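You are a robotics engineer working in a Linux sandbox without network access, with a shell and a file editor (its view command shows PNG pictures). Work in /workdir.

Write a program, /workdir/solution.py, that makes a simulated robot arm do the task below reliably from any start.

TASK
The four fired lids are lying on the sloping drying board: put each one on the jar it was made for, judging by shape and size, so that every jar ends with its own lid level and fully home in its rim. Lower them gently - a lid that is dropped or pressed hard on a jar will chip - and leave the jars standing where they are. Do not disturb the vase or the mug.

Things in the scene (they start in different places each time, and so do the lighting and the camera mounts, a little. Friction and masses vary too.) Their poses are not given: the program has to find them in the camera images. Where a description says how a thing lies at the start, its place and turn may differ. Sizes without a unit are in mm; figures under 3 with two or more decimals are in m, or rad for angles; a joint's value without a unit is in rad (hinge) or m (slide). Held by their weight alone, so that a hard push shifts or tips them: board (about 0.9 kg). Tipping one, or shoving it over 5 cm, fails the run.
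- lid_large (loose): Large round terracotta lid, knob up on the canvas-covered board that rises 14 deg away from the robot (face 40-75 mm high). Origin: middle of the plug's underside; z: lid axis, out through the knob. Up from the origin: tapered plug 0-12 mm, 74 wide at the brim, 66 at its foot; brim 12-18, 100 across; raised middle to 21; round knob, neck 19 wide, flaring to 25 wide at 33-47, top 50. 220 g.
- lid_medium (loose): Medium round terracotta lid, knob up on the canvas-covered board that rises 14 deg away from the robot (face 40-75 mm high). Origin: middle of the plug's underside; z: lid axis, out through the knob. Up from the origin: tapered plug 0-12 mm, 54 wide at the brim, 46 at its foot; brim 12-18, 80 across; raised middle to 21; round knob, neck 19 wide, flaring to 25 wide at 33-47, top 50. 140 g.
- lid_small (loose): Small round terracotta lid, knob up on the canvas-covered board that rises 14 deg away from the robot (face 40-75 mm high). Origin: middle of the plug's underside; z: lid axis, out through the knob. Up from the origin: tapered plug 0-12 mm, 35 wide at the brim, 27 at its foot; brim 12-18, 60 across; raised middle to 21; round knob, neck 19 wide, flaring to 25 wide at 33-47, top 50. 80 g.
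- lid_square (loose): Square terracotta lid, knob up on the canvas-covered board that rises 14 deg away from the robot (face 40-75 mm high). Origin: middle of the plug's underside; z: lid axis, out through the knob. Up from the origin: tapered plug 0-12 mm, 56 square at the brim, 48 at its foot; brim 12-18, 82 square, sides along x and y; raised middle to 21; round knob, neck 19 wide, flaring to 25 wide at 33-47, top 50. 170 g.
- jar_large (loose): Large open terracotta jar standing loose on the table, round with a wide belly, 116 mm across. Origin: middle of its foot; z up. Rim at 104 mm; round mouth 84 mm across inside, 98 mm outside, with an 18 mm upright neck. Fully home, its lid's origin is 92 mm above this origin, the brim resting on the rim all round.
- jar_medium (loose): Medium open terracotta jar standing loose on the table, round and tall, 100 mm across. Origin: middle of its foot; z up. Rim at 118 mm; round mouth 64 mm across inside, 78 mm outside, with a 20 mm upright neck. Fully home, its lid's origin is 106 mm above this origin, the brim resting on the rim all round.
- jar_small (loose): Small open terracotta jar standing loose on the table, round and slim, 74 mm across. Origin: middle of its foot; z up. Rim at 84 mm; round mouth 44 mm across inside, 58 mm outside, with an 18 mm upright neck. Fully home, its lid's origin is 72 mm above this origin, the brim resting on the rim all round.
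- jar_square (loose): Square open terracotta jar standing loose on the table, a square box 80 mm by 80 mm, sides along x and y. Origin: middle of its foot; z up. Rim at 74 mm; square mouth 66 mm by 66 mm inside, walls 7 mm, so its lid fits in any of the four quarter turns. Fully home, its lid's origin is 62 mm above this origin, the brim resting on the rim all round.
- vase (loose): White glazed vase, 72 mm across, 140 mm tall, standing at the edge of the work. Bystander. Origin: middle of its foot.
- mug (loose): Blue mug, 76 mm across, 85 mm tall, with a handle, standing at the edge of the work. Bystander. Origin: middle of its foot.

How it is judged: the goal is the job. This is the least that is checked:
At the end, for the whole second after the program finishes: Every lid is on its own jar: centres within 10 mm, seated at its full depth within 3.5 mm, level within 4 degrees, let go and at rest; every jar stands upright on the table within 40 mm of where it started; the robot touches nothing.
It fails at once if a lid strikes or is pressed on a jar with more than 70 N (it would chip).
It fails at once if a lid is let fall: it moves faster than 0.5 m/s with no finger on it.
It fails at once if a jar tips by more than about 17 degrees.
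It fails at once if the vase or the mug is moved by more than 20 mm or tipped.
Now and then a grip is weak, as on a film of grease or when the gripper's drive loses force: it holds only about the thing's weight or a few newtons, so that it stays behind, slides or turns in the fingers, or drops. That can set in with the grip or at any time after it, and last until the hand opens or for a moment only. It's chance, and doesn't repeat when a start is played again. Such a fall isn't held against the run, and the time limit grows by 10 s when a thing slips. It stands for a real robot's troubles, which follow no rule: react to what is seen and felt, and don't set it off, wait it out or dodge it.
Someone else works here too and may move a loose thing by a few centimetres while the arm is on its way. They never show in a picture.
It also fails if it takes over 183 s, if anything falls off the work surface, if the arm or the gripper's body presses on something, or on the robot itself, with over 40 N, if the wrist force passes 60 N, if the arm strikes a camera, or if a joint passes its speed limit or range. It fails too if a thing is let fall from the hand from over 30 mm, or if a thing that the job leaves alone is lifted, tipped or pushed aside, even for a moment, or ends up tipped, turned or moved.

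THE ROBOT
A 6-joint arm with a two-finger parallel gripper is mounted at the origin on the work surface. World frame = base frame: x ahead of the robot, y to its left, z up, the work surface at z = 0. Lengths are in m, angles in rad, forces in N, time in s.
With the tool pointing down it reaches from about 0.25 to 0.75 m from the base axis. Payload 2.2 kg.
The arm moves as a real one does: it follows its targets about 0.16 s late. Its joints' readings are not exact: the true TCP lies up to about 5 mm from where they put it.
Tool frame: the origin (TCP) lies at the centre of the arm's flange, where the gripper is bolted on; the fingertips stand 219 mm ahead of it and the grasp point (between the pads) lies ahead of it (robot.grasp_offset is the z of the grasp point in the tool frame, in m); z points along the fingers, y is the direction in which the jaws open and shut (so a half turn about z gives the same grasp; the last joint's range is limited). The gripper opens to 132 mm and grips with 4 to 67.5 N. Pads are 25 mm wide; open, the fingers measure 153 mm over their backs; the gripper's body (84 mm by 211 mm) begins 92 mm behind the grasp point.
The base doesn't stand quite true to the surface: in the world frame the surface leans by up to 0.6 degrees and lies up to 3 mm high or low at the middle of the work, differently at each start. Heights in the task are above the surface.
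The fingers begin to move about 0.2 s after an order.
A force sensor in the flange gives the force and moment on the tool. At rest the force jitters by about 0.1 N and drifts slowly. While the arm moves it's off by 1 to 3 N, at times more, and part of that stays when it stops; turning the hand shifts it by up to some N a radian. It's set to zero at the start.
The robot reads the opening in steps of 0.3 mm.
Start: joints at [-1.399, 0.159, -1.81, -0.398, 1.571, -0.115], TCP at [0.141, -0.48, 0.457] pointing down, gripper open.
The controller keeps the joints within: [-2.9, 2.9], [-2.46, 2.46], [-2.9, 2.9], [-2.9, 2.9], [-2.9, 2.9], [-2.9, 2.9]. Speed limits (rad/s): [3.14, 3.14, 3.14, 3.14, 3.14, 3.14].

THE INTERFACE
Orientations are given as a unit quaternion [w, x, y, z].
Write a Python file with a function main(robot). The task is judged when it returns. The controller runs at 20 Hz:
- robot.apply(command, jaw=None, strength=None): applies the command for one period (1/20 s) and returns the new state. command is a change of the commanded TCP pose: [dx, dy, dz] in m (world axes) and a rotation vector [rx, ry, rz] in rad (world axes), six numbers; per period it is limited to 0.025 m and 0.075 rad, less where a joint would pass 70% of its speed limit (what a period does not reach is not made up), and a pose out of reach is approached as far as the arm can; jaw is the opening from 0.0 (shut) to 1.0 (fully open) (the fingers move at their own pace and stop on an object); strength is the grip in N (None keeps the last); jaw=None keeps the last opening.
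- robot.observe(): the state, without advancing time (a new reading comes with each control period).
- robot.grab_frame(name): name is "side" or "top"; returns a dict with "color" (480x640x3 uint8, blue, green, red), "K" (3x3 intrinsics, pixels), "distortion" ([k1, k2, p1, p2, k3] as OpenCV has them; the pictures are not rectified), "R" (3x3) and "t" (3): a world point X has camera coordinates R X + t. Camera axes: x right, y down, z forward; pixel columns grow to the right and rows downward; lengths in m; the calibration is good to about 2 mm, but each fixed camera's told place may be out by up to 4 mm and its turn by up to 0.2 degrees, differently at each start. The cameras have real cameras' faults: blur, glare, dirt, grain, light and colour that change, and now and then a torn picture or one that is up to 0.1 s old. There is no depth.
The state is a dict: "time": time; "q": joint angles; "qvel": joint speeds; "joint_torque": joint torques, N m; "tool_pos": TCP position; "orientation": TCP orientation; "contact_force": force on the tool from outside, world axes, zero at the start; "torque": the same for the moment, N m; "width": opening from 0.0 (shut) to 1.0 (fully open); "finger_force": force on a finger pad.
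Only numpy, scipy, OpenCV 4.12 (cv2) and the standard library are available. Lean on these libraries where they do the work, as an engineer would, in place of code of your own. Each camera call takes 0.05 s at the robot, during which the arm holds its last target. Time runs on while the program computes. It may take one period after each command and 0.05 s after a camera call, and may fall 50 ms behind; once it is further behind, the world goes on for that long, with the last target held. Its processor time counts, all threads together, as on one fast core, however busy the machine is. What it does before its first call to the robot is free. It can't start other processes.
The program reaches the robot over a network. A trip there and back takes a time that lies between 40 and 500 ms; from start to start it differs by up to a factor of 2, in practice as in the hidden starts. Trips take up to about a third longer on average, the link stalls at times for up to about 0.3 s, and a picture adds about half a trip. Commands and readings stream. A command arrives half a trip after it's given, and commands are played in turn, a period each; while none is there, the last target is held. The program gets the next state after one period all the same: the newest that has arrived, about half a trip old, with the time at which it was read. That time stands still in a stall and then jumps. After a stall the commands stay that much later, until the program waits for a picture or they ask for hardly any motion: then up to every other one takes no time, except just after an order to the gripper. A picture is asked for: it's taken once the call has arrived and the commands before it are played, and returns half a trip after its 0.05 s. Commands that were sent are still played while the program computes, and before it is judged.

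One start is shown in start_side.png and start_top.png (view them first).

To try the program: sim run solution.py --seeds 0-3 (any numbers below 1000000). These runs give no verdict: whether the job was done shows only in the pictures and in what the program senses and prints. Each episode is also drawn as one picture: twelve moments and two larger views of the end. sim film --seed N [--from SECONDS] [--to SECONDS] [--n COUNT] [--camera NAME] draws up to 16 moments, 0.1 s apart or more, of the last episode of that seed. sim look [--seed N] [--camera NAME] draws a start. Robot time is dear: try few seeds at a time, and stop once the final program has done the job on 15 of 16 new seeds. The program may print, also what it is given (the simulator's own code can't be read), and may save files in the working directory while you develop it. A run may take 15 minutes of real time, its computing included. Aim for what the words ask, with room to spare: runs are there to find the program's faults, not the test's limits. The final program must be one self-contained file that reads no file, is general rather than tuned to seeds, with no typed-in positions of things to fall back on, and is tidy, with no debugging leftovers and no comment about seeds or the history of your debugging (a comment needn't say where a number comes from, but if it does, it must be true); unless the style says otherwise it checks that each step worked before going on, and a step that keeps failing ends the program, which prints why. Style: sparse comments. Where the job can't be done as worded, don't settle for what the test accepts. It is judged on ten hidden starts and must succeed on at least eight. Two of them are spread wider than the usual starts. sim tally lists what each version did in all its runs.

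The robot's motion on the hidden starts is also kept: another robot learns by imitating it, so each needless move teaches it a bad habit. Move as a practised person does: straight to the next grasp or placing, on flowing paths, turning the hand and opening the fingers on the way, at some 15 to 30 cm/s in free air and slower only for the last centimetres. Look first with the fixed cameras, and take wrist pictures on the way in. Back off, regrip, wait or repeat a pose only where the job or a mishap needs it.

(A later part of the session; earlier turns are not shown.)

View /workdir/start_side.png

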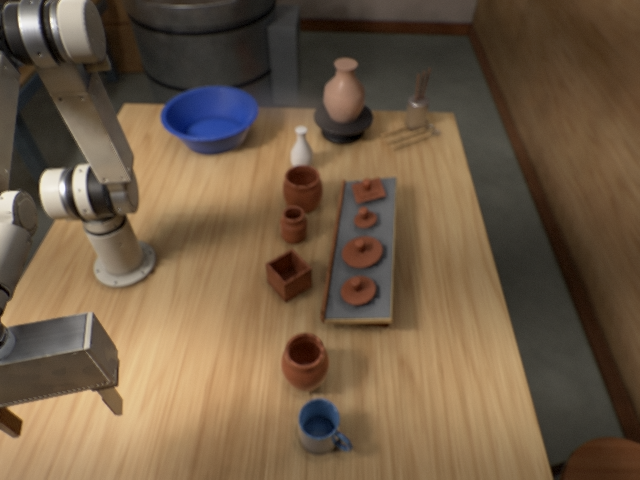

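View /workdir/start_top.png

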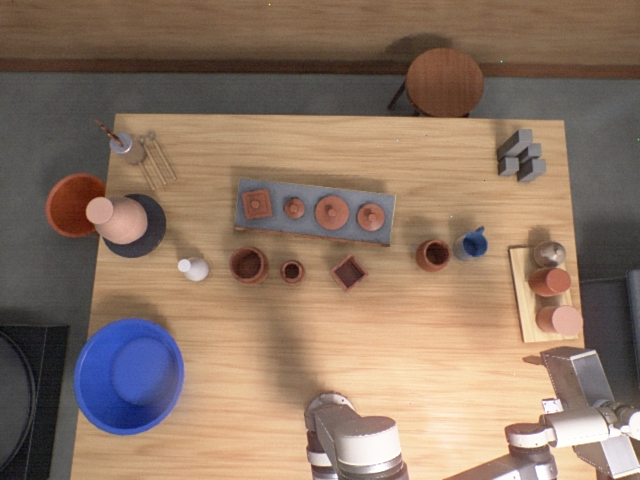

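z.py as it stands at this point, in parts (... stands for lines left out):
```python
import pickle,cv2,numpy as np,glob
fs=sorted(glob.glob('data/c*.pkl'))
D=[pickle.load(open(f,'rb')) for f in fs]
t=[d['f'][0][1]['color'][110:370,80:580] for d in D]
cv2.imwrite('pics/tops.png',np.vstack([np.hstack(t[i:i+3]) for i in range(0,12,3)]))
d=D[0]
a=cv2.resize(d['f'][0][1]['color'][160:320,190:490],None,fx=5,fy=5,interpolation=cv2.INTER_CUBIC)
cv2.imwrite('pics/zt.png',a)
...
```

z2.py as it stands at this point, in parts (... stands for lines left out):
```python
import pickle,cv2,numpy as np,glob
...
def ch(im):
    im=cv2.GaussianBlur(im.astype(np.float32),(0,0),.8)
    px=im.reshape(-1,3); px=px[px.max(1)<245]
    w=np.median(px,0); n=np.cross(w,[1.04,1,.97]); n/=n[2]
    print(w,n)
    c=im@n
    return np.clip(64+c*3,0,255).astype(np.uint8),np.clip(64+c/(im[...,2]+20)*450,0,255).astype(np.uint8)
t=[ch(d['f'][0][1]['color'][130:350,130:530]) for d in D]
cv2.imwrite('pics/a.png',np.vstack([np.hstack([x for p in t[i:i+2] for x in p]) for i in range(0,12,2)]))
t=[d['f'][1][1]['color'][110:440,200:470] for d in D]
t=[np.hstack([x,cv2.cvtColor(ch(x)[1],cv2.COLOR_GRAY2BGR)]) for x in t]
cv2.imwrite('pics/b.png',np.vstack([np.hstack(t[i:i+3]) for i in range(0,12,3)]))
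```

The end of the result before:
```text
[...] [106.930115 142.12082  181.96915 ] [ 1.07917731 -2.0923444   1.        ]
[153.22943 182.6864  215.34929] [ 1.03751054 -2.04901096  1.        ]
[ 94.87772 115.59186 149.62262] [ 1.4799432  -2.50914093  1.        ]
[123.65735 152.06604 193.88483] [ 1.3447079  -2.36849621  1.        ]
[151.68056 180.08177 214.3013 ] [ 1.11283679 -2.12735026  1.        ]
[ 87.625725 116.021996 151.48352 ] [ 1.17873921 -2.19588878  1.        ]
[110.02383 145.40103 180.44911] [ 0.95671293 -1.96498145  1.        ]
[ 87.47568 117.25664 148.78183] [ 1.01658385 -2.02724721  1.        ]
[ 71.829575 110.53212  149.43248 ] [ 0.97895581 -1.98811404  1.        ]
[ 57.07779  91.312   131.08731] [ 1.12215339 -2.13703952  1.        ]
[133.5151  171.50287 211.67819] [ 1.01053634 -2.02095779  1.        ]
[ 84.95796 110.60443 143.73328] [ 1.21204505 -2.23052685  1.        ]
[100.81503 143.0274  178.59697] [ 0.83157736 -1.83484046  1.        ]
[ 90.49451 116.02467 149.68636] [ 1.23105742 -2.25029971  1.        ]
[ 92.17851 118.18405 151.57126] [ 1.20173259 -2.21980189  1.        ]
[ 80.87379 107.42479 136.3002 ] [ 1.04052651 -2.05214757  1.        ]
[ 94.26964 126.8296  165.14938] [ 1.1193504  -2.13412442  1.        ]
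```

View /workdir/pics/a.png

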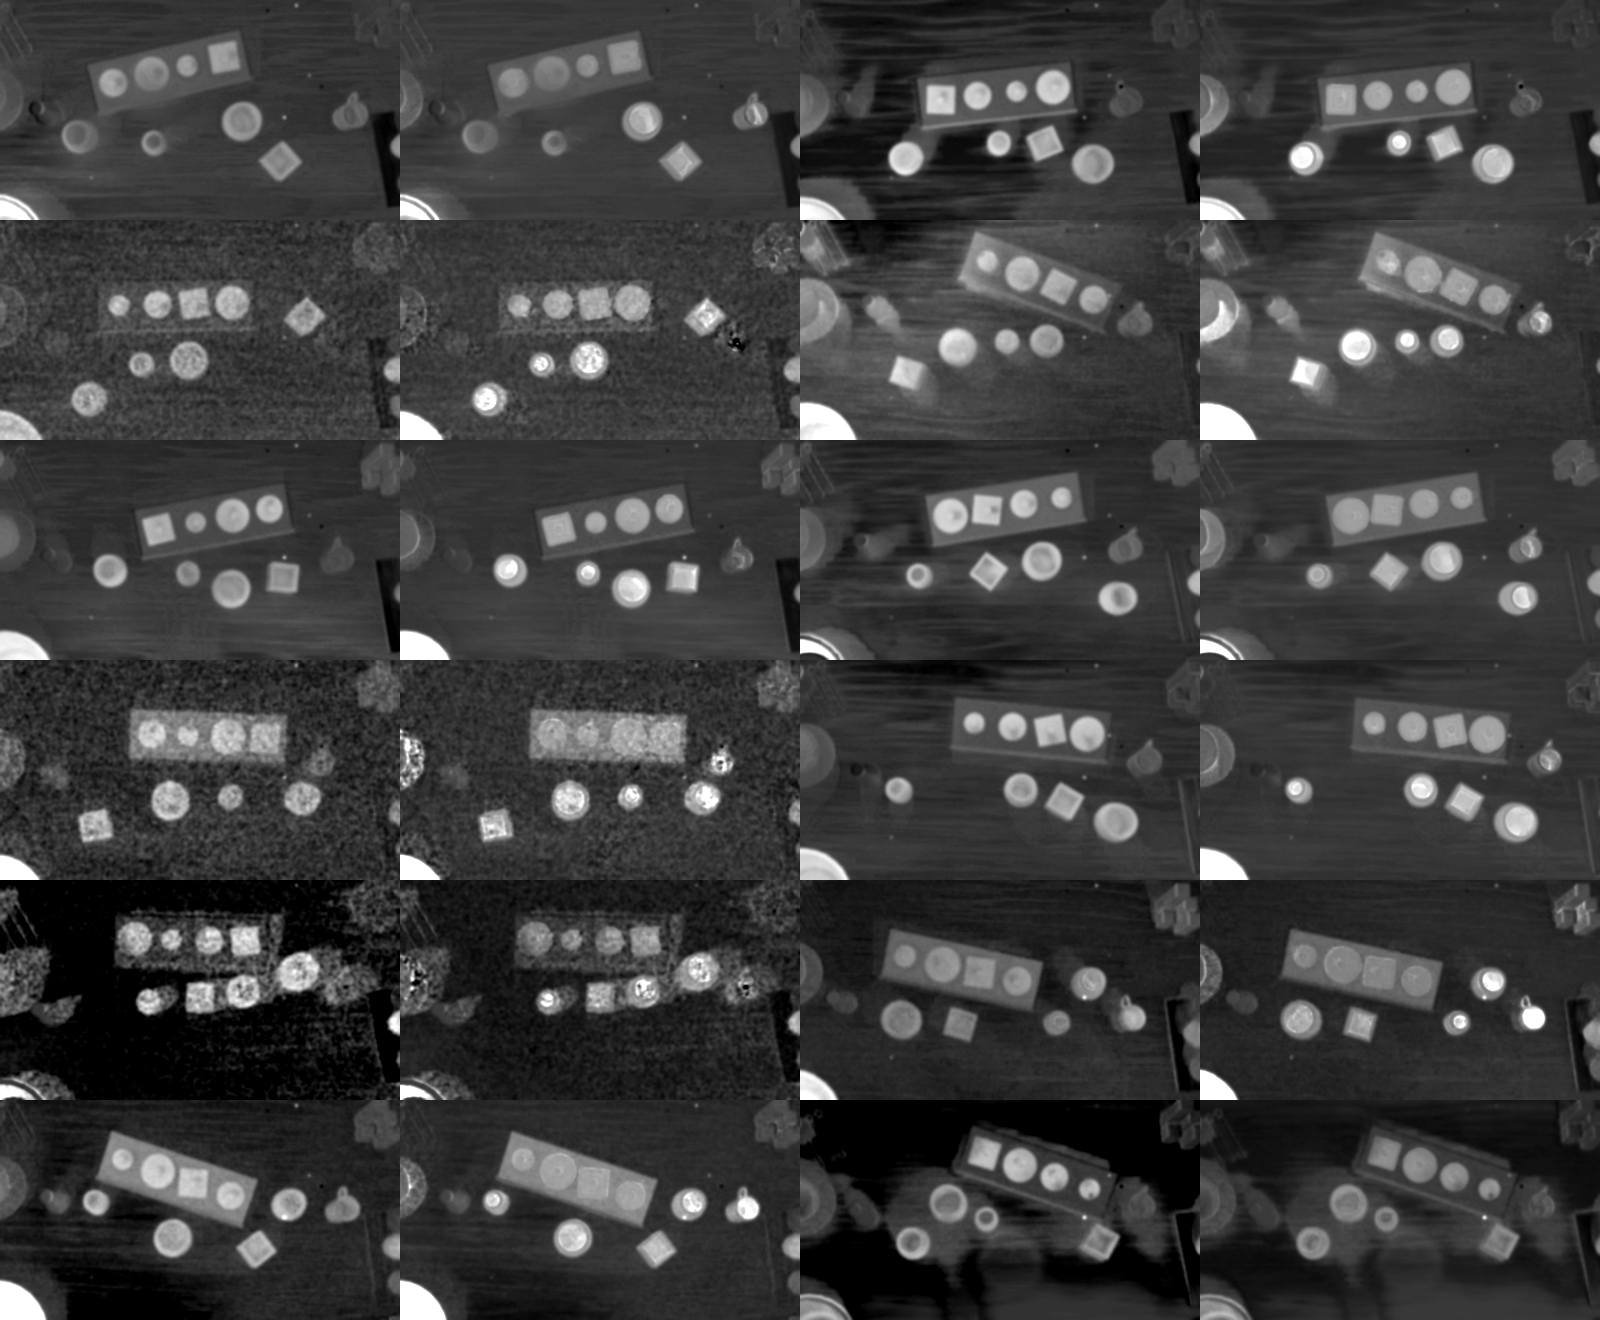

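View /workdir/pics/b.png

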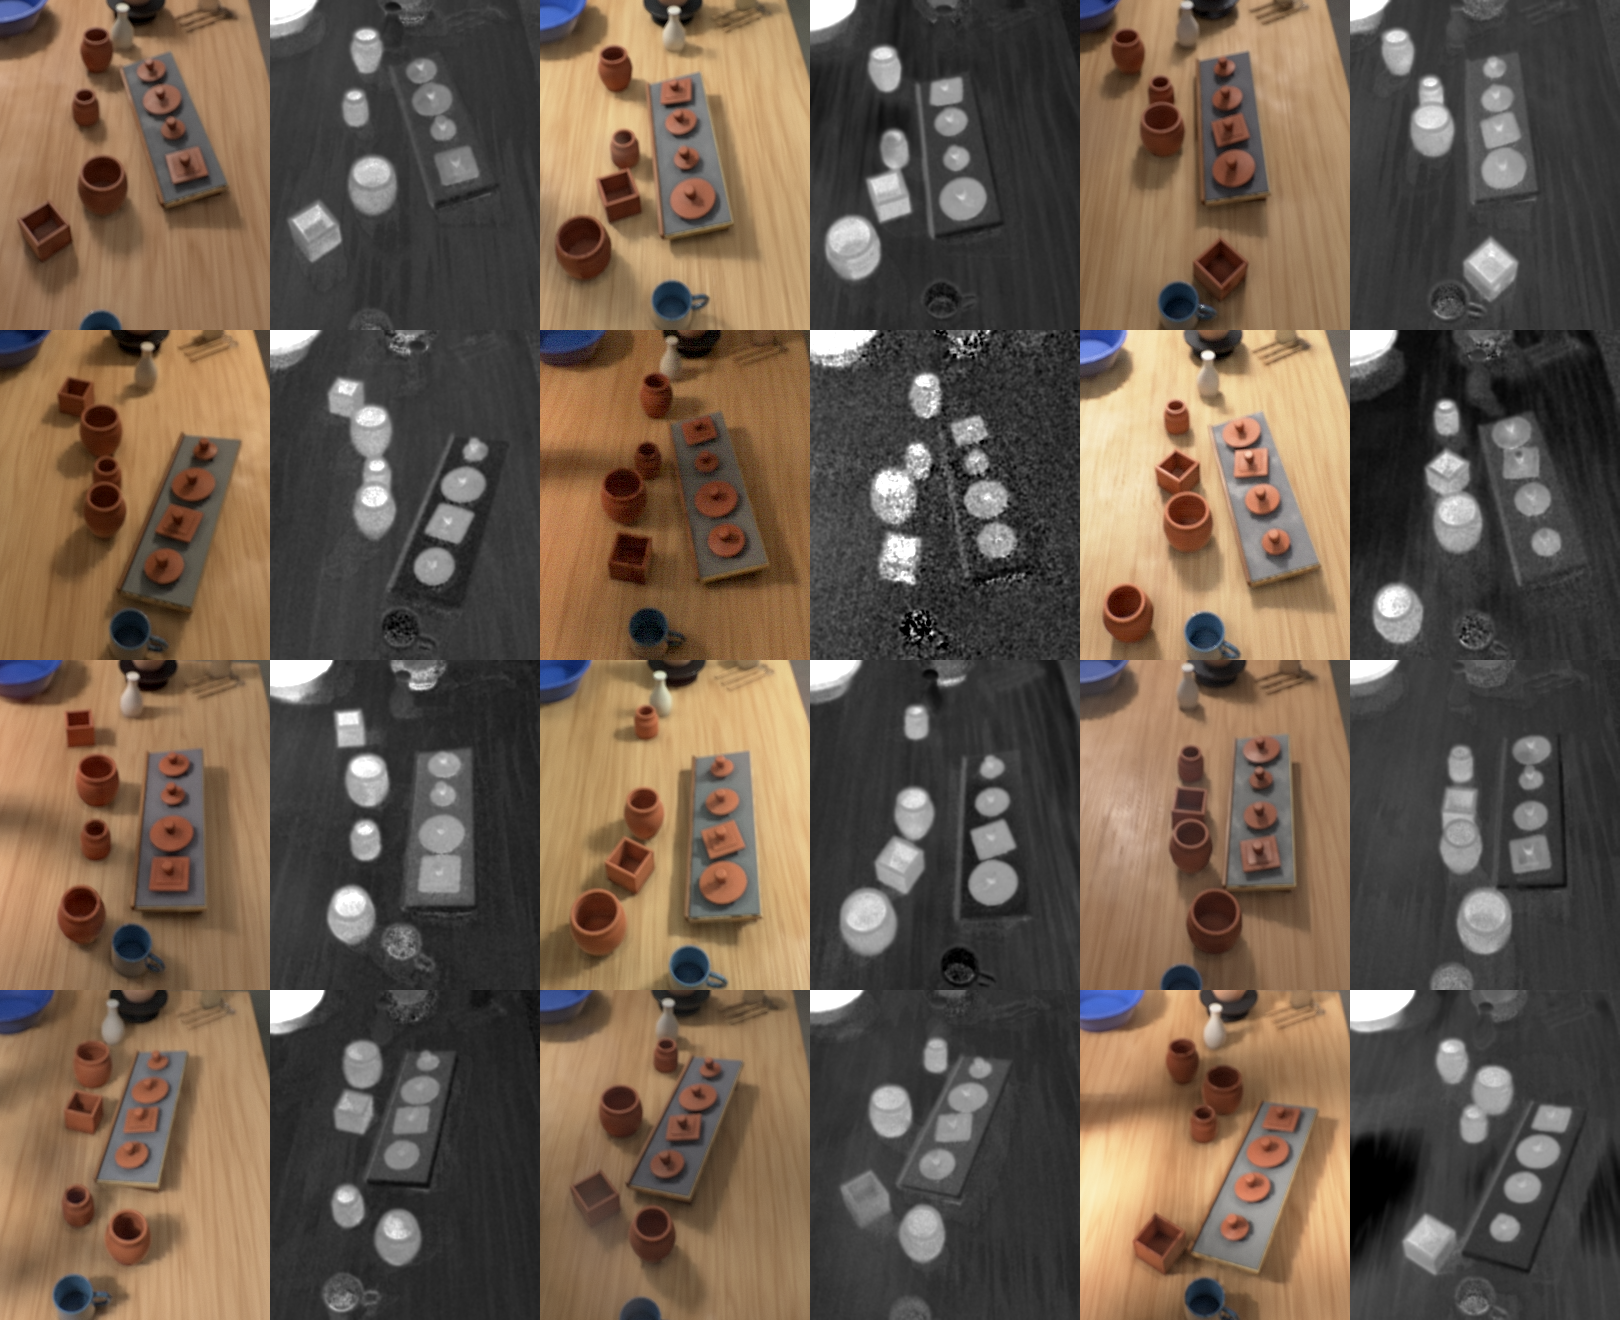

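```bash
cd /workdir; cat > vis.py <<'E'
"""Put four lids from a sloping board on their jars."""
import copy

import cv2
import numpy as np
from scipy.interpolate import PchipInterpolator
from scipy.ndimage import gaussian_filter1d
from scipy.spatial.transform import Rotation, Slerp

X, Y, Z = np.eye(3)
MM = 1e-3
KINDS = ("large", "medium", "small", "square")
BRIM = dict(large=50, medium=40, small=30, square=41)
MOUTH = dict(large=42, medium=32, small=22, square=33)
# Shapes are convex stacks of (half width, height) in mm.
JAR_SHAPE = dict(
    large=[[(42, 0), (52, 20), (58, 45), (57, 65), (49, 86)], [(49, 86), (49, 104)]],
    medium=[[(34, 0), (44, 22), (50, 52), (49, 75), (39, 98)], [(39, 98), (39, 118)]],
    small=[[(30, 0), (35, 15), (37, 35), (36, 50), (29, 66)], [(29, 66), (29, 84)]],
    square=[[(40, 0), (40, 74)]])
KNOB_SHAPE = [(9.5, 21), (12.5, 33), (12.5, 47), (10, 50)]
PLUG, GRIP_HEIGHT = 12 * MM, 40 * MM
SLOPE, BOARD_HEIGHT, BOARD_HALF = np.radians(14), 0.0575, np.array([0.0725, 0.228])


class Failure(Exception):
    pass


def turn(rotvec):
    return Rotation.from_rotvec(rotvec).as_matrix()


def rotvec(matrix):
    return Rotation.from_matrix(matrix).as_rotvec()


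def unit(v):
    return v / (np.linalg.norm(v, axis=-1, keepdims=True) + 1e-12)


def wrap(angle, period):
    return (angle + period / 2) % period - period / 2


def stack(profile, square=False):
    angles = (np.arange(4) + 0.5) * np.pi / 2 if square else np.arange(32) * np.pi / 16
    ring = np.c_[np.cos(angles), np.sin(angles), 0 * angles] * (2 ** 0.5 if square else 1)
    return np.vstack([ring * r + Z * z for r, z in profile]) * MM


def box(xs, ys, zs):
    return np.array([(x, y, z) for x in xs for y in ys for z in zs], float)


def grid(xs, ys):
    return np.stack(np.meshgrid(xs, ys, [0.0]), -1).reshape(-1, 3)


# ---------------------------------------------------------------- models

class Thing:
    """Convex parts at a pose; `edges` weighs the picture channels that fall across its outline."""

    def __init__(self, name, parts, edges, square=False, mouth=None):
        self.name, self.parts, self.edges, self.square, self.mouth = name, parts, edges, square, mouth
        self.pos, self.rot = np.zeros(3), np.eye(3)
        corners = np.vstack(parts)
        self.height = corners[:, 2].max()
        self.radius = np.linalg.norm(corners[:, :2], axis=1).max()

    def at(self, pos, rot=None):
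        other = copy.copy(self)
        other.pos, other.rot = np.array(pos), self.rot if rot is None else rot
        return other

    def moved(self, twist):
        return self.at(self.pos + twist[:3], turn(twist[3:]) @ self.rot)

    def world(self, points):
        return points @ self.rot.T + self.pos

    def solids(self):
        return [self.world(part) for part in self.parts]

    def slides(self):
        """The twists (columns) that keep it on its support."""
        twists = np.zeros((6, 3))
        twists[:3, :2] = self.rot[:, :2]
        twists[3:, 2] = self.rot[:, 2] * self.square
        return twists


def make_lid(kind):
    r, square = BRIM[kind], kind == "square"
    parts = [stack([(r, 12), (r, 18)], square), stack([(r - 17, 0), (r - 13, 12)], square), stack(KNOB_SHAPE)]
    return Thing(f"{kind} lid", parts, (1, 0), square)


def make_jar(kind):
    square, rim = kind == "square", JAR_SHAPE[kind][-1][-1][1]
    parts = [stack(profile, square) for profile in JAR_SHAPE[kind]]
    return Thing(f"{kind} jar", parts, (1, 0), square, stack([(MOUTH[kind], rim)], square))


def make_board():
    x, y = BOARD_HALF
    return Thing("board", [box((-x, x), (-y, y), (0,))], (-1, 0), True)


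# ---------------------------------------------------------------- vision

def hull(pixels):
    return cv2.convexHull(pixels.astype(np.float32), returnPoints=False)[:, 0]


def outward(polygon):
    return unit((np.roll(polygon, -1, 0) - polygon)[:, ::-1] * [1, -1])


def inside(pixels, polygon, margin):
    normals = outward(polygon)
    return (pixels @ normals.T - (polygon * normals).sum(1)).max(-1) < margin


def sample(image, pixels):
    return cv2.remap(image, pixels.astype(np.float32), None, cv2.INTER_LINEAR)


class View:
    """One picture, as gradients of redness and darkness, with its corrected camera."""

    def __init__(self, frame, correction):
        self.K, self.distortion = frame["K"], frame["distortion"]
        self.R, self.eye = frame["R"], -frame["R"].T @ frame["t"]
        self.correct(correction)
        self.color = frame["color"].astype(np.float32)
        _, green, red = cv2.split(cv2.GaussianBlur(self.color, (0, 0), 0.8))
        light = np.sqrt(red + green + 20)
        self.slopes, self.directions = [], []
        for channel, floor in ((cv2.GaussianBlur((red - green) / light, (0, 0), 0.8), 0.06), (-light, 0.12)):
            gx, gy = (cv2.Sobel(channel, cv2.CV_32F, 1 - i, i, scale=1 / 8) for i in (0, 1))
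            size = cv2.magnitude(gx, gy)
            noise = floor + 1.5 * float(np.median(size[::4, ::4]))
            scale = np.sqrt((size ** 2 + cv2.dilate(size, np.ones((5, 5))) ** 2) / 2 + noise ** 2)
            self.slopes.append(cv2.merge([gx / noise, gy / noise]))
            self.directions.append(cv2.merge([gx / scale, gy / scale]))
        self.arm = []

    def correct(self, twist):
        self.eye, self.R = self.eye - twist[:3], self.R @ turn(twist[3:])

    def project(self, points):
        c = (points - self.eye) @ self.R.T
        x, y = c[..., 0] / c[..., 2], c[..., 1] / c[..., 2]
        k1, k2, p1, p2, k3 = self.distortion
        r2 = np.minimum(x * x + y * y, 1.1)
        gain = 1 + r2 * (k1 + r2 * (k2 + r2 * k3)) + 2 * (p1 * y + p2 * x)
        return np.stack([x * gain + p2 * r2, y * gain + p1 * r2], -1) @ self.K[:2, :2].T + self.K[:2, 2]

    def jacobian(self, points):
        """Pixels per metre, shaped (point, world axis, picture axis)."""
        return (self.project(points[:, None] + np.eye(3) * MM) - self.project(points)[:, None]) / MM

    def polygon(self, solid):
        pixels = self.project(solid)
        return pixels[hull(pixels)]

    def covers(self, thing, others):
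        """Picture regions in which the arm or nearer things hide the thing."""
        def depth(t):
            return np.linalg.norm(t.world(Z * t.height) - self.eye)
        near = [o for o in others if depth(o) < depth(thing) and np.linalg.norm(o.pos - thing.pos) < 0.3]
        return self.arm + [self.polygon(solid) for o in near for solid in o.solids()]

    def trace(self, solid, spacing):
        """Evenly spaced points on a convex solid's outline, and their picture normals."""
        pixels = self.project(solid)
        order = hull(pixels)
        loop = np.r_[order, order[0]]
        along = np.r_[0, np.linalg.norm(np.diff(pixels[loop], axis=0), axis=1).cumsum()]
        marks = np.arange(spacing / 2, along[-1], spacing)
        points = np.stack([np.interp(marks, along, c) for c in solid[loop].T], -1)
        return points, outward(pixels[order])[np.searchsorted(along, marks) - 1]

    def edges(self, thing, spacing):
        """Expected edges as (channel, points, picture directions in which the channel rises)."""
        solids = thing.solids()
        polygons = [self.polygon(solid) for solid in solids]
        outline = []
        for solid, own in zip(solids, polygons):
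            points, normals = self.trace(solid, spacing)
            shown = visible(self.project(points), [p for p in polygons if p is not own], 0.3)
            outline.append(np.c_[points, -normals * thing.edges[0]][shown])
        outline = np.vstack(outline)
        found = [(0, outline[:, :3], outline[:, 3:])]
        if thing.mouth is not None:
            found.append((1, *self.trace(thing.world(thing.mouth), spacing * 0.7)))
        return found


def visible(pixels, polygons, margin=2.0):
    shown = np.ones(pixels.shape[:-1], bool)
    flat = pixels.reshape(-1, 2)
    low, high = flat.min(0) - margin, flat.max(0) + margin
    for polygon in polygons:
        if (polygon.max(0) > low).all() and (polygon.min(0) < high).all():
            shown &= ~inside(pixels, polygon, margin)
    return shown


def clear_map(polygons):
    clear = np.ones((480, 640), np.uint8)
    for polygon in polygons:
        corners = np.round(polygon).astype(np.int32)
        cv2.fillConvexPoly(clear, corners, 0)
        cv2.polylines(clear, [corners], True, 0, 3)
    return clear


class Matcher:
    """Matches one thing's edges against some views, leaving out what is hidden."""

    def __init__(self, thing, views, others=()):
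        self.views = [(view, clear_map(view.covers(thing, others))) for view in views]

    def scores(self, thing, shifts):
        """Agreement (up to 1) and the share of the edges in sight, for each shift of the thing."""
        total, shown, count = 0, 0, 0
        for view, clear in self.views:
            for channel, points, normals in view.edges(thing, 3.0):
                pixels = view.project(points) + np.tensordot(shifts, view.jacobian(points), (1, 1))
                seen = sample(clear, pixels)
                agreement = np.einsum("snk,nk->sn", sample(view.directions[channel], pixels), normals)
                total = total + (seen * agreement * abs(agreement)).sum(1)
                shown, count = shown + seen.sum(1), count + len(points)
        return total / np.maximum(shown, 0.3 * count), shown / count

    def score(self, thing):
        return self.scores(thing, np.zeros((1, 3)))[0][0]

    def in_sight(self, thing):
        return self.scores(thing, np.zeros((1, 3)))[1][0]

    def equations(self, thing, reach):
        """Per view, weighted rows [A | b] of A twist = b that bring the model onto the nearest edges."""
        steps = np.arange(-2 * reach, 2 * reach + 0.1, 0.5)
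        for view, clear in self.views:
            rows = []
            for channel, points, normals in view.edges(thing, 2.0):
                pixels = view.project(points)
                slopes = sample(view.slopes[channel], pixels[:, None] + steps[:, None] * normals[:, None])
                rise = np.einsum("nsk,nk->ns", slopes, normals)
                peaks = (rise[:, 1:-1] > rise[:, :-2]) & (rise[:, 1:-1] >= rise[:, 2:])
                merit = peaks * rise[:, 1:-1] * np.exp(-0.5 * (steps[1:-1] / reach) ** 2)
                best, each = merit.argmax(1) + 1, np.arange(len(points))
                before, peak, after = (rise[each, best + i] for i in (-1, 0, 1))
                offset = steps[best] + 0.25 * (after - before) / np.maximum(2 * peak - before - after, 1e-6)
                weight = np.clip(merit.max(1) / 2, 0, 1) * sample(clear, pixels[None])[0]
                weight = weight / (1 + (offset / reach) ** 2)
                pull = np.einsum("nak,nk->na", view.jacobian(points), normals)
                rows.append(np.c_[pull, np.cross(points - thing.pos, pull), offset] * weight[:, None])
            yield np.vstack(rows)

    def fit(self, thing, twists=None, reaches=(3, 2, 1.5, 1.5)):
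        for reach in reaches:
            basis = thing.slides() if twists is None else twists
            rows = np.vstack([*self.equations(thing, reach), np.eye(6, 7) * [50, 50, 50, 3, 3, 3, 0]])
            thing = thing.moved(basis @ np.linalg.lstsq(rows[:, :6] @ basis, rows[:, 6], rcond=None)[0])
        return thing

    def search(self, thing, places, keep=2):
        """The best few (score, thing) among the places, for any spin about the thing's axis."""
        tiles = np.floor((places - places.min(0))[:, :2] / 0.15) @ [1, 100]
        guesses = []
        for spin in np.radians(np.arange(0, 90, 11.25)) if thing.square else [0]:
            for tile in np.unique(tiles):
                near = places[tiles == tile]
                trial = thing.at(near.mean(0), thing.rot @ turn(Z * spin))
                scores = self.scores(trial, near - trial.pos)[0]
                guesses.append((scores.max(), trial.at(near[scores.argmax()])))
        chosen = []
        for _, guess in sorted(guesses, key=lambda g: -g[0]):
            if all(np.linalg.norm(guess.pos - other.pos) > 0.015 for other in chosen):
                chosen.append(guess)
        fits = [self.fit(guess) for guess in chosen[:keep]]
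        return sorted(((self.score(fit), fit) for fit in fits), key=lambda f: -f[0])


def reddish(places, views, height):
    """The places whose point at this height looks more like terracotta than the table does."""
    rank = np.ones(len(places))
    for view in views:
        blue, green, red = cv2.split(cv2.GaussianBlur(view.color, (0, 0), 2.5))
        column, row = np.clip(view.project(places + Z * height), 0, [639, 479]).astype(int).T
        clay = ((red - 1.6 * green + 0.6 * blue) / (red + 20))[row, column]
        rank = np.minimum(rank, clay.argsort().argsort() / len(places))
    return places[rank >= np.quantile(rank, 0.94)]


def workspace():
    places = grid(np.arange(0.15, 0.8, 0.004), np.arange(-0.55, 0.55, 0.004))
    reach = np.linalg.norm(places, axis=1)
    return places[(reach > 0.23) & (reach < 0.8)]


def assign(candidates):
    """The best choice of one candidate per kind in which no two share a place."""
    import itertools
    def merit(choice):
        clashes = sum(np.linalg.norm(a.pos - b.pos) < 0.05 for (_, a), (_, b) in itertools.combinations(choice, 2))
        return sum(score for score, _ in choice) - clashes
    return dict(zip(candidates, max(itertools.product(*candidates.values()), key=merit)))


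def find_board(views):
    cell, half = 0.006, 70
    axis = np.arange(-half, half + 1) * cell
    greys = []
    for view in views:
        blue, _, red = cv2.split(cv2.GaussianBlur(view.color, (0, 0), 1.2))
        warmth = (red - blue) / (red + blue + 10)
        wood = np.median(warmth[160:360:3, 160:480:3])
        greys.append(np.clip((wood - warmth) / max(wood, 0.1) * 2 - 0.5, 0, 1) * (red < 235))
    size = np.round(2 * BOARD_HALF / cell).astype(int) | 1
    guesses = []
    for yaw in np.radians(np.arange(-60, 61, 3)):
        rot = turn(Z * yaw)
        places = (grid(axis, axis) @ rot.T + [0.5, 0, BOARD_HEIGHT]).reshape(len(axis), -1, 3)
        grey = np.minimum(*[sample(g, view.project(places)) for g, view in zip(greys, views)])
        inner, outer = (cv2.boxFilter(grey, -1, tuple(size + pad), normalize=False) for pad in (0, 12))
        merit = (inner - 2 * (outer - inner)) * (np.linalg.norm(places, axis=-1) < 0.8)
        guesses.append((merit.max(), places.reshape(-1, 3)[merit.argmax()], rot @ turn(-Y * SLOPE)))
    board = make_board().at(*max(guesses, key=lambda g: g[0])[1:])
    return Matcher(board, views).fit(board, reaches=(5, 4, 3, 2, 1.5))


def adjust(board, lids, jars, views):
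    """Fit the things, the table's lean and the camera mounts together; returns things and corrections."""
    things = [board, *lids, *jars]
    spread = np.r_[2 * MM, 0.006, 0.006, 1.5 * MM, np.tile(np.repeat([2.3 * MM, 0.002], 3), len(views)),
                   np.tile([0.05, 0.05, 0.5], len(things))]
    first, total = 4 + 6 * len(views), np.zeros(len(spread))
    matchers = [Matcher(t, views, [o for o in things[1:] if o is not t]) for t in things]
    for reach in (3, 2, 1.5, 1.5):
        rows, goals, bases = [np.diag(1 / spread)], [-total / spread], []
        for i, (thing, matcher) in enumerate(zip(things, matchers)):
            basis = np.zeros((6, len(spread)))
            basis[2, :4] = 1, thing.pos[0] - 0.5, thing.pos[1], i <= len(lids)
            basis[:, first + 3 * i:first + 3 * i + 3] = thing.slides()
            bases.append(basis)
            for v, equations in enumerate(matcher.equations(thing, reach)):
                seen = basis.copy()
                seen[:, 4 + 6 * v:10 + 6 * v] = np.eye(6)
                seen[:3, 7 + 6 * v:10 + 6 * v] = np.cross(np.eye(3), thing.pos - views[v].eye).T
                equations = equations / (1.2 if i else 8)
                rows.append(equations[:, :6] @ seen)
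                goals.append(equations[:, 6])
        rows, goals = np.vstack(rows), np.concatenate(goals)
        step = np.linalg.solve(rows.T @ rows, rows.T @ goals)
        total += step
        things = [thing.moved(basis @ step) for thing, basis in zip(things, bases)]
        for view, twist in zip(views, step[4:first].reshape(-1, 6)):
            view.correct(twist)
    return things, total
E
cat > tv.py <<'E'
import os; os.environ['OPENBLAS_NUM_THREADS']='1'
import pickle,glob,time,sys
from vis import *
cv2.setNumThreads(1)
np.set_printoptions(precision=1,suppress=True,linewidth=200)
def survey(d,k=0,verb=True):
    t0=time.process_time()
    views=[View(f,np.zeros(6)) for n,f in d['f'][k:k+2]]
    board=find_board(views); t1=time.process_time()
    W=reddish(workspace(),views,.07)
    cj={k:Matcher(make_jar(k),views).search(make_jar(k),W,3) for k in KINDS}; t2=time.process_time()
    P=board.world(grid(*[np.arange(-h+.02,h-.02,.004) for h in BOARD_HALF]))
    cl={k:Matcher(board,views).search(make_lid(k).at(board.pos,board.rot),P,3) for k in KINDS}; t3=time.process_time()
    J=assign(cj);L=assign(cl)
    things,tot=adjust(board,[t for s,t in L.values()],[t for s,t in J.values()],views)
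    if verb:
        print('t',np.diff([t0,t1,t2,t3,time.process_time()])*1e3,tot[:16]*1e3)
        print('   ',' | '.join('%.2f %.2f'%(c[0][0],c[1][0]) for c in [*cl.values(),*cj.values()]),'board %.2f'%Matcher(board,views).score(board))
    return views,things
def draw(view,things,s=3,roi=None):
    im=cv2.resize(view.color.astype(np.uint8),None,fx=s,fy=s,interpolation=cv2.INTER_CUBIC)
    for t in things:
        for c,p,n in view.edges(t,3.):
            for q in (view.project(p)+.5)*s-.5: cv2.circle(im,tuple(np.round(q*8).astype(int)),6,(0,255,255*c),-1,cv2.LINE_AA,3)
    return im if roi is None else im[roi[0]*s:roi[1]*s,roi[2]*s:roi[3]*s]
if __name__=='__main__':
    D=[pickle.load(open(f,'rb')) for f in sorted(glob.glob('data/c*.pkl'))]
    A=[];B=[]
    for d in D:
        v,th=survey(d); v2,th2=survey(d,2,False)
        print('    repeat',np.array([np.linalg.norm(a.pos-b.pos)*1e3 for a,b in zip(th,th2)]), 'lids on board',np.array([(l.pos-th[0].pos)@th[0].rot[:,0] for l in th[1:5]])*1e3)
        A.append(draw(v[0],th,2,(130,340,180,490)));B.append(draw(v[1],th,2,(110,440,200,470)))
    cv2.imwrite('pics/a.png',np.vstack([np.hstack(A[i:i+3]) for i in range(0,12,3)]))
    cv2.imwrite('pics/b.png',np.vstack([np.hstack(B[i:i+4]) for i in range(0,8,4)]))
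E
python3 tv.py
```

View /workdir/pics/a.png

View /workdir/pics/b.png

```text
t [121.5 396.4 252.3  79.6] [ 0.1  9.7  8.9  2.1  0.2  0.8  1.   1.2 -0.7 -1.4 -1.4 -1.1 -0.8  0.1  0.1  2.3]
    0.78 0.46 | 0.80 0.43 | 0.83 0.41 | 0.80 0.38 | 0.24 0.20 | 0.23 0.23 | 0.28 0.27 | 0.28 0.22 board 0.75
    repeat [0.2 0.6 0.2 0.1 0.2 0.4 0.3 6.7 3.1] lids on board [-0.9 -0.2  0.1 -0. ]
t [107.1 378.6 197.7  76.5] [-0.1 -3.3 -3.3 -3.4 -0.   0.8  1.2  0.6 -0.2 -0.5  1.9 -0.5 -1.3 -1.8 -0.6 -0.5]
    0.72 0.46 | 0.73 0.42 | 0.68 0.37 | 0.61 0.37 | 0.18 0.16 | 0.33 0.23 | 0.30 0.27 | 0.35 0.22 board 0.68
    repeat [0.1 0.1 0.1 0.1 0.1 0.1 0.1 4.3 0.5] lids on board [2.5 0.2 0.  0.3]
t [ 97.6 384.6 199.1  75.2] [ 1.7  6.6  0.   2.8 -1.   0.8  2.2  0.7  0.3 -0.4 -0.7 -0.9  0.1 -0.3 -0.   1. ]
    0.89 0.51 | 0.90 0.37 | 0.85 0.43 | 0.80 0.43 | 0.23 0.21 | 0.28 0.23 | 0.29 0.25 | 0.34 0.28 board 0.72
    repeat [  1.9   1.3   2.2   2.6   1.6 219.5 213.4   2.3   2.3] lids on board [-0.5  0.2  0.6 -0.5]
t [101.1 364.5 243.9  75.9] [-0.4  4.  -7.6  1.2 -0.9 -0.3  2.2 -0.8  0.   0.3  0.2  0.6 -2.7 -1.3 -0.6 -0.6]
    0.92 0.31 | 0.93 0.45 | 0.84 0.37 | 0.87 0.41 | 0.16 0.14 | 0.25 0.21 | 0.27 0.25 | 0.26 0.22 board 0.73
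    repeat [ 0.3  0.1  0.2  0.2  0.2  0.4  0.2 16.5  3.8] lids on board [1.1 0.4 0.3 0.1]
t [ 94.  321.6 235.5  74.7] [ 0.5  0.9  0.3 -0.2 -0.  -0.5  0.3 -0.2  0.1 -1.   0.1  0.5  0.4  0.  -0.4  0.8]
    0.90 0.44 | 0.89 0.47 | 0.88 0.36 | 0.81 0.39 | 0.19 0.12 | 0.29 0.19 | 0.22 0.21 | 0.31 0.20 board 0.71
    repeat [  0.4   0.2   0.5   0.5   0.2   9.8   0.2 218.8   1.7] lids on board [ 0.2  0.5 -0.2 -0.1]
t [ 99.4 353.7 223.8  74.8] [ 1.1 -3.1  6.  -1.4 -0.1  0.5  0.7  0.7  0.1 -0.2  0.8 -0.4  0.8  1.6  0.   0.1]
    0.87 0.43 | 0.93 0.43 | 0.92 0.40 | 0.80 0.42 | 0.16 0.15 | 0.31 0.25 | 0.29 0.28 | 0.26 0.23 board 0.73
    repeat [0.1 0.1 0.1 0.1 0.1 0.2 0.1 4.5 3.9] lids on board [1.3 0.3 0.3 0.3]
t [ 96.6 373.  186.1  70.9] [ 0.5  3.7 -2.6  1.2 -1.  -0.6  1.2 -0.7  0.8 -0.   0.3  0.7 -0.6  0.8 -0.1 -0.3]
    0.88 0.32 | 0.86 0.40 | 0.85 0.44 | 0.80 0.41 | 0.24 0.21 | 0.27 0.23 | 0.23 0.22 | 0.33 0.31 board 0.72
    repeat [0.3 0.1 0.1 0.1 0.1 0.8 0.3 0.6 0.9] lids on board [0.6 0.4 0.1 0.1]
t [ 94.  366.5 206.   76.4] [-0.6 -0.2  6.6  1.9 -0.1 -0.1 -0.5 -0.2 -0.2  1.3 -1.   0.2 -0.3  1.1  0.7 -0.8]
    0.91 0.43 | 0.91 0.37 | 0.88 0.42 | 0.84 0.42 | 0.22 0.21 | 0.32 0.23 | 0.28 0.27 | 0.34 0.27 board 0.79
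    repeat [0.1 0.1 0.1 0.1 0.1 0.3 0.1 0.1 8.5] lids on board [-1.2  0.2  0.7 -0.4]
t [ 96.  298.9 201.4  74.4] [-1.   2.3  3.8  0.3  1.4 -0.4  1.  -0.3 -1.8 -0.7 -1.5  0.5 -2.3 -0.5  1.1  1.5]
    0.69 0.41 | 0.80 0.43 | 0.72 0.39 | 0.74 0.39 | 0.20 0.17 | 0.21 0.20 | 0.23 0.20 | 0.29 0.22 board 0.54
    repeat [0.1 0.7 0.3 0.5 0.3 0.2 0.2 4.2 1.9] lids on board [ 0.3 -0.3 -0.7 -0.1]
t [ 94.9 363.4 228.1  72.9] [-0.7  2.5 -2.4  0.2  0.1  0.5  0.6  0.3 -0.2 -0.9 -0.2 -0.5 -1.5 -1.6  0.5  1. ]
    0.89 0.32 | 0.89 0.48 | 0.85 0.42 | 0.83 0.43 | 0.18 0.15 | 0.26 0.16 | 0.17 0.15 | 0.31 0.22 board 0.77
    repeat [0.1 0.1 0.1 0.1 0.1 0.  0.2 0.3 4.8] lids on board [-0.1  0.4  0.   0.1]
t [ 93.1 353.9 234.2  75.4] [ 1.3  0.8 -1.   2.7 -0.6 -0.7  1.5 -0.5  0.3 -0.5 -1.   1.1  0.2  0.2  0.7  0.7]
    0.73 0.33 | 0.77 0.44 | 0.76 0.40 | 0.69 0.40 | 0.21 0.15 | 0.27 0.17 | 0.21 0.20 | 0.32 0.29 board 0.72
    repeat [  0.1   0.2   0.2   0.2   0.1   0.6   0.3 149.9   2.2] lids on board [-0.6  0.1 -0.5  0.2]
t [ 94.9 303.9 224.6  73.1] [ 0.1 -3.6 -5.6 -0.9 -1.  -0.6  0.5 -0.6  0.7 -0.1  1.5  0.5 -0.4 -0.8 -0.7 -1. ]
    0.88 0.41 | 0.87 0.51 | 0.85 0.45 | 0.78 0.40 | 0.17 0.09 | 0.20 0.17 | 0.21 0.17 | 0.31 0.22 board 0.73
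    repeat [  1.2   2.    1.3   1.5   1.5 328.4 398.4   1.8   3.5] lids on board [ 1.7  0.2 -0.3 -0.3]
```

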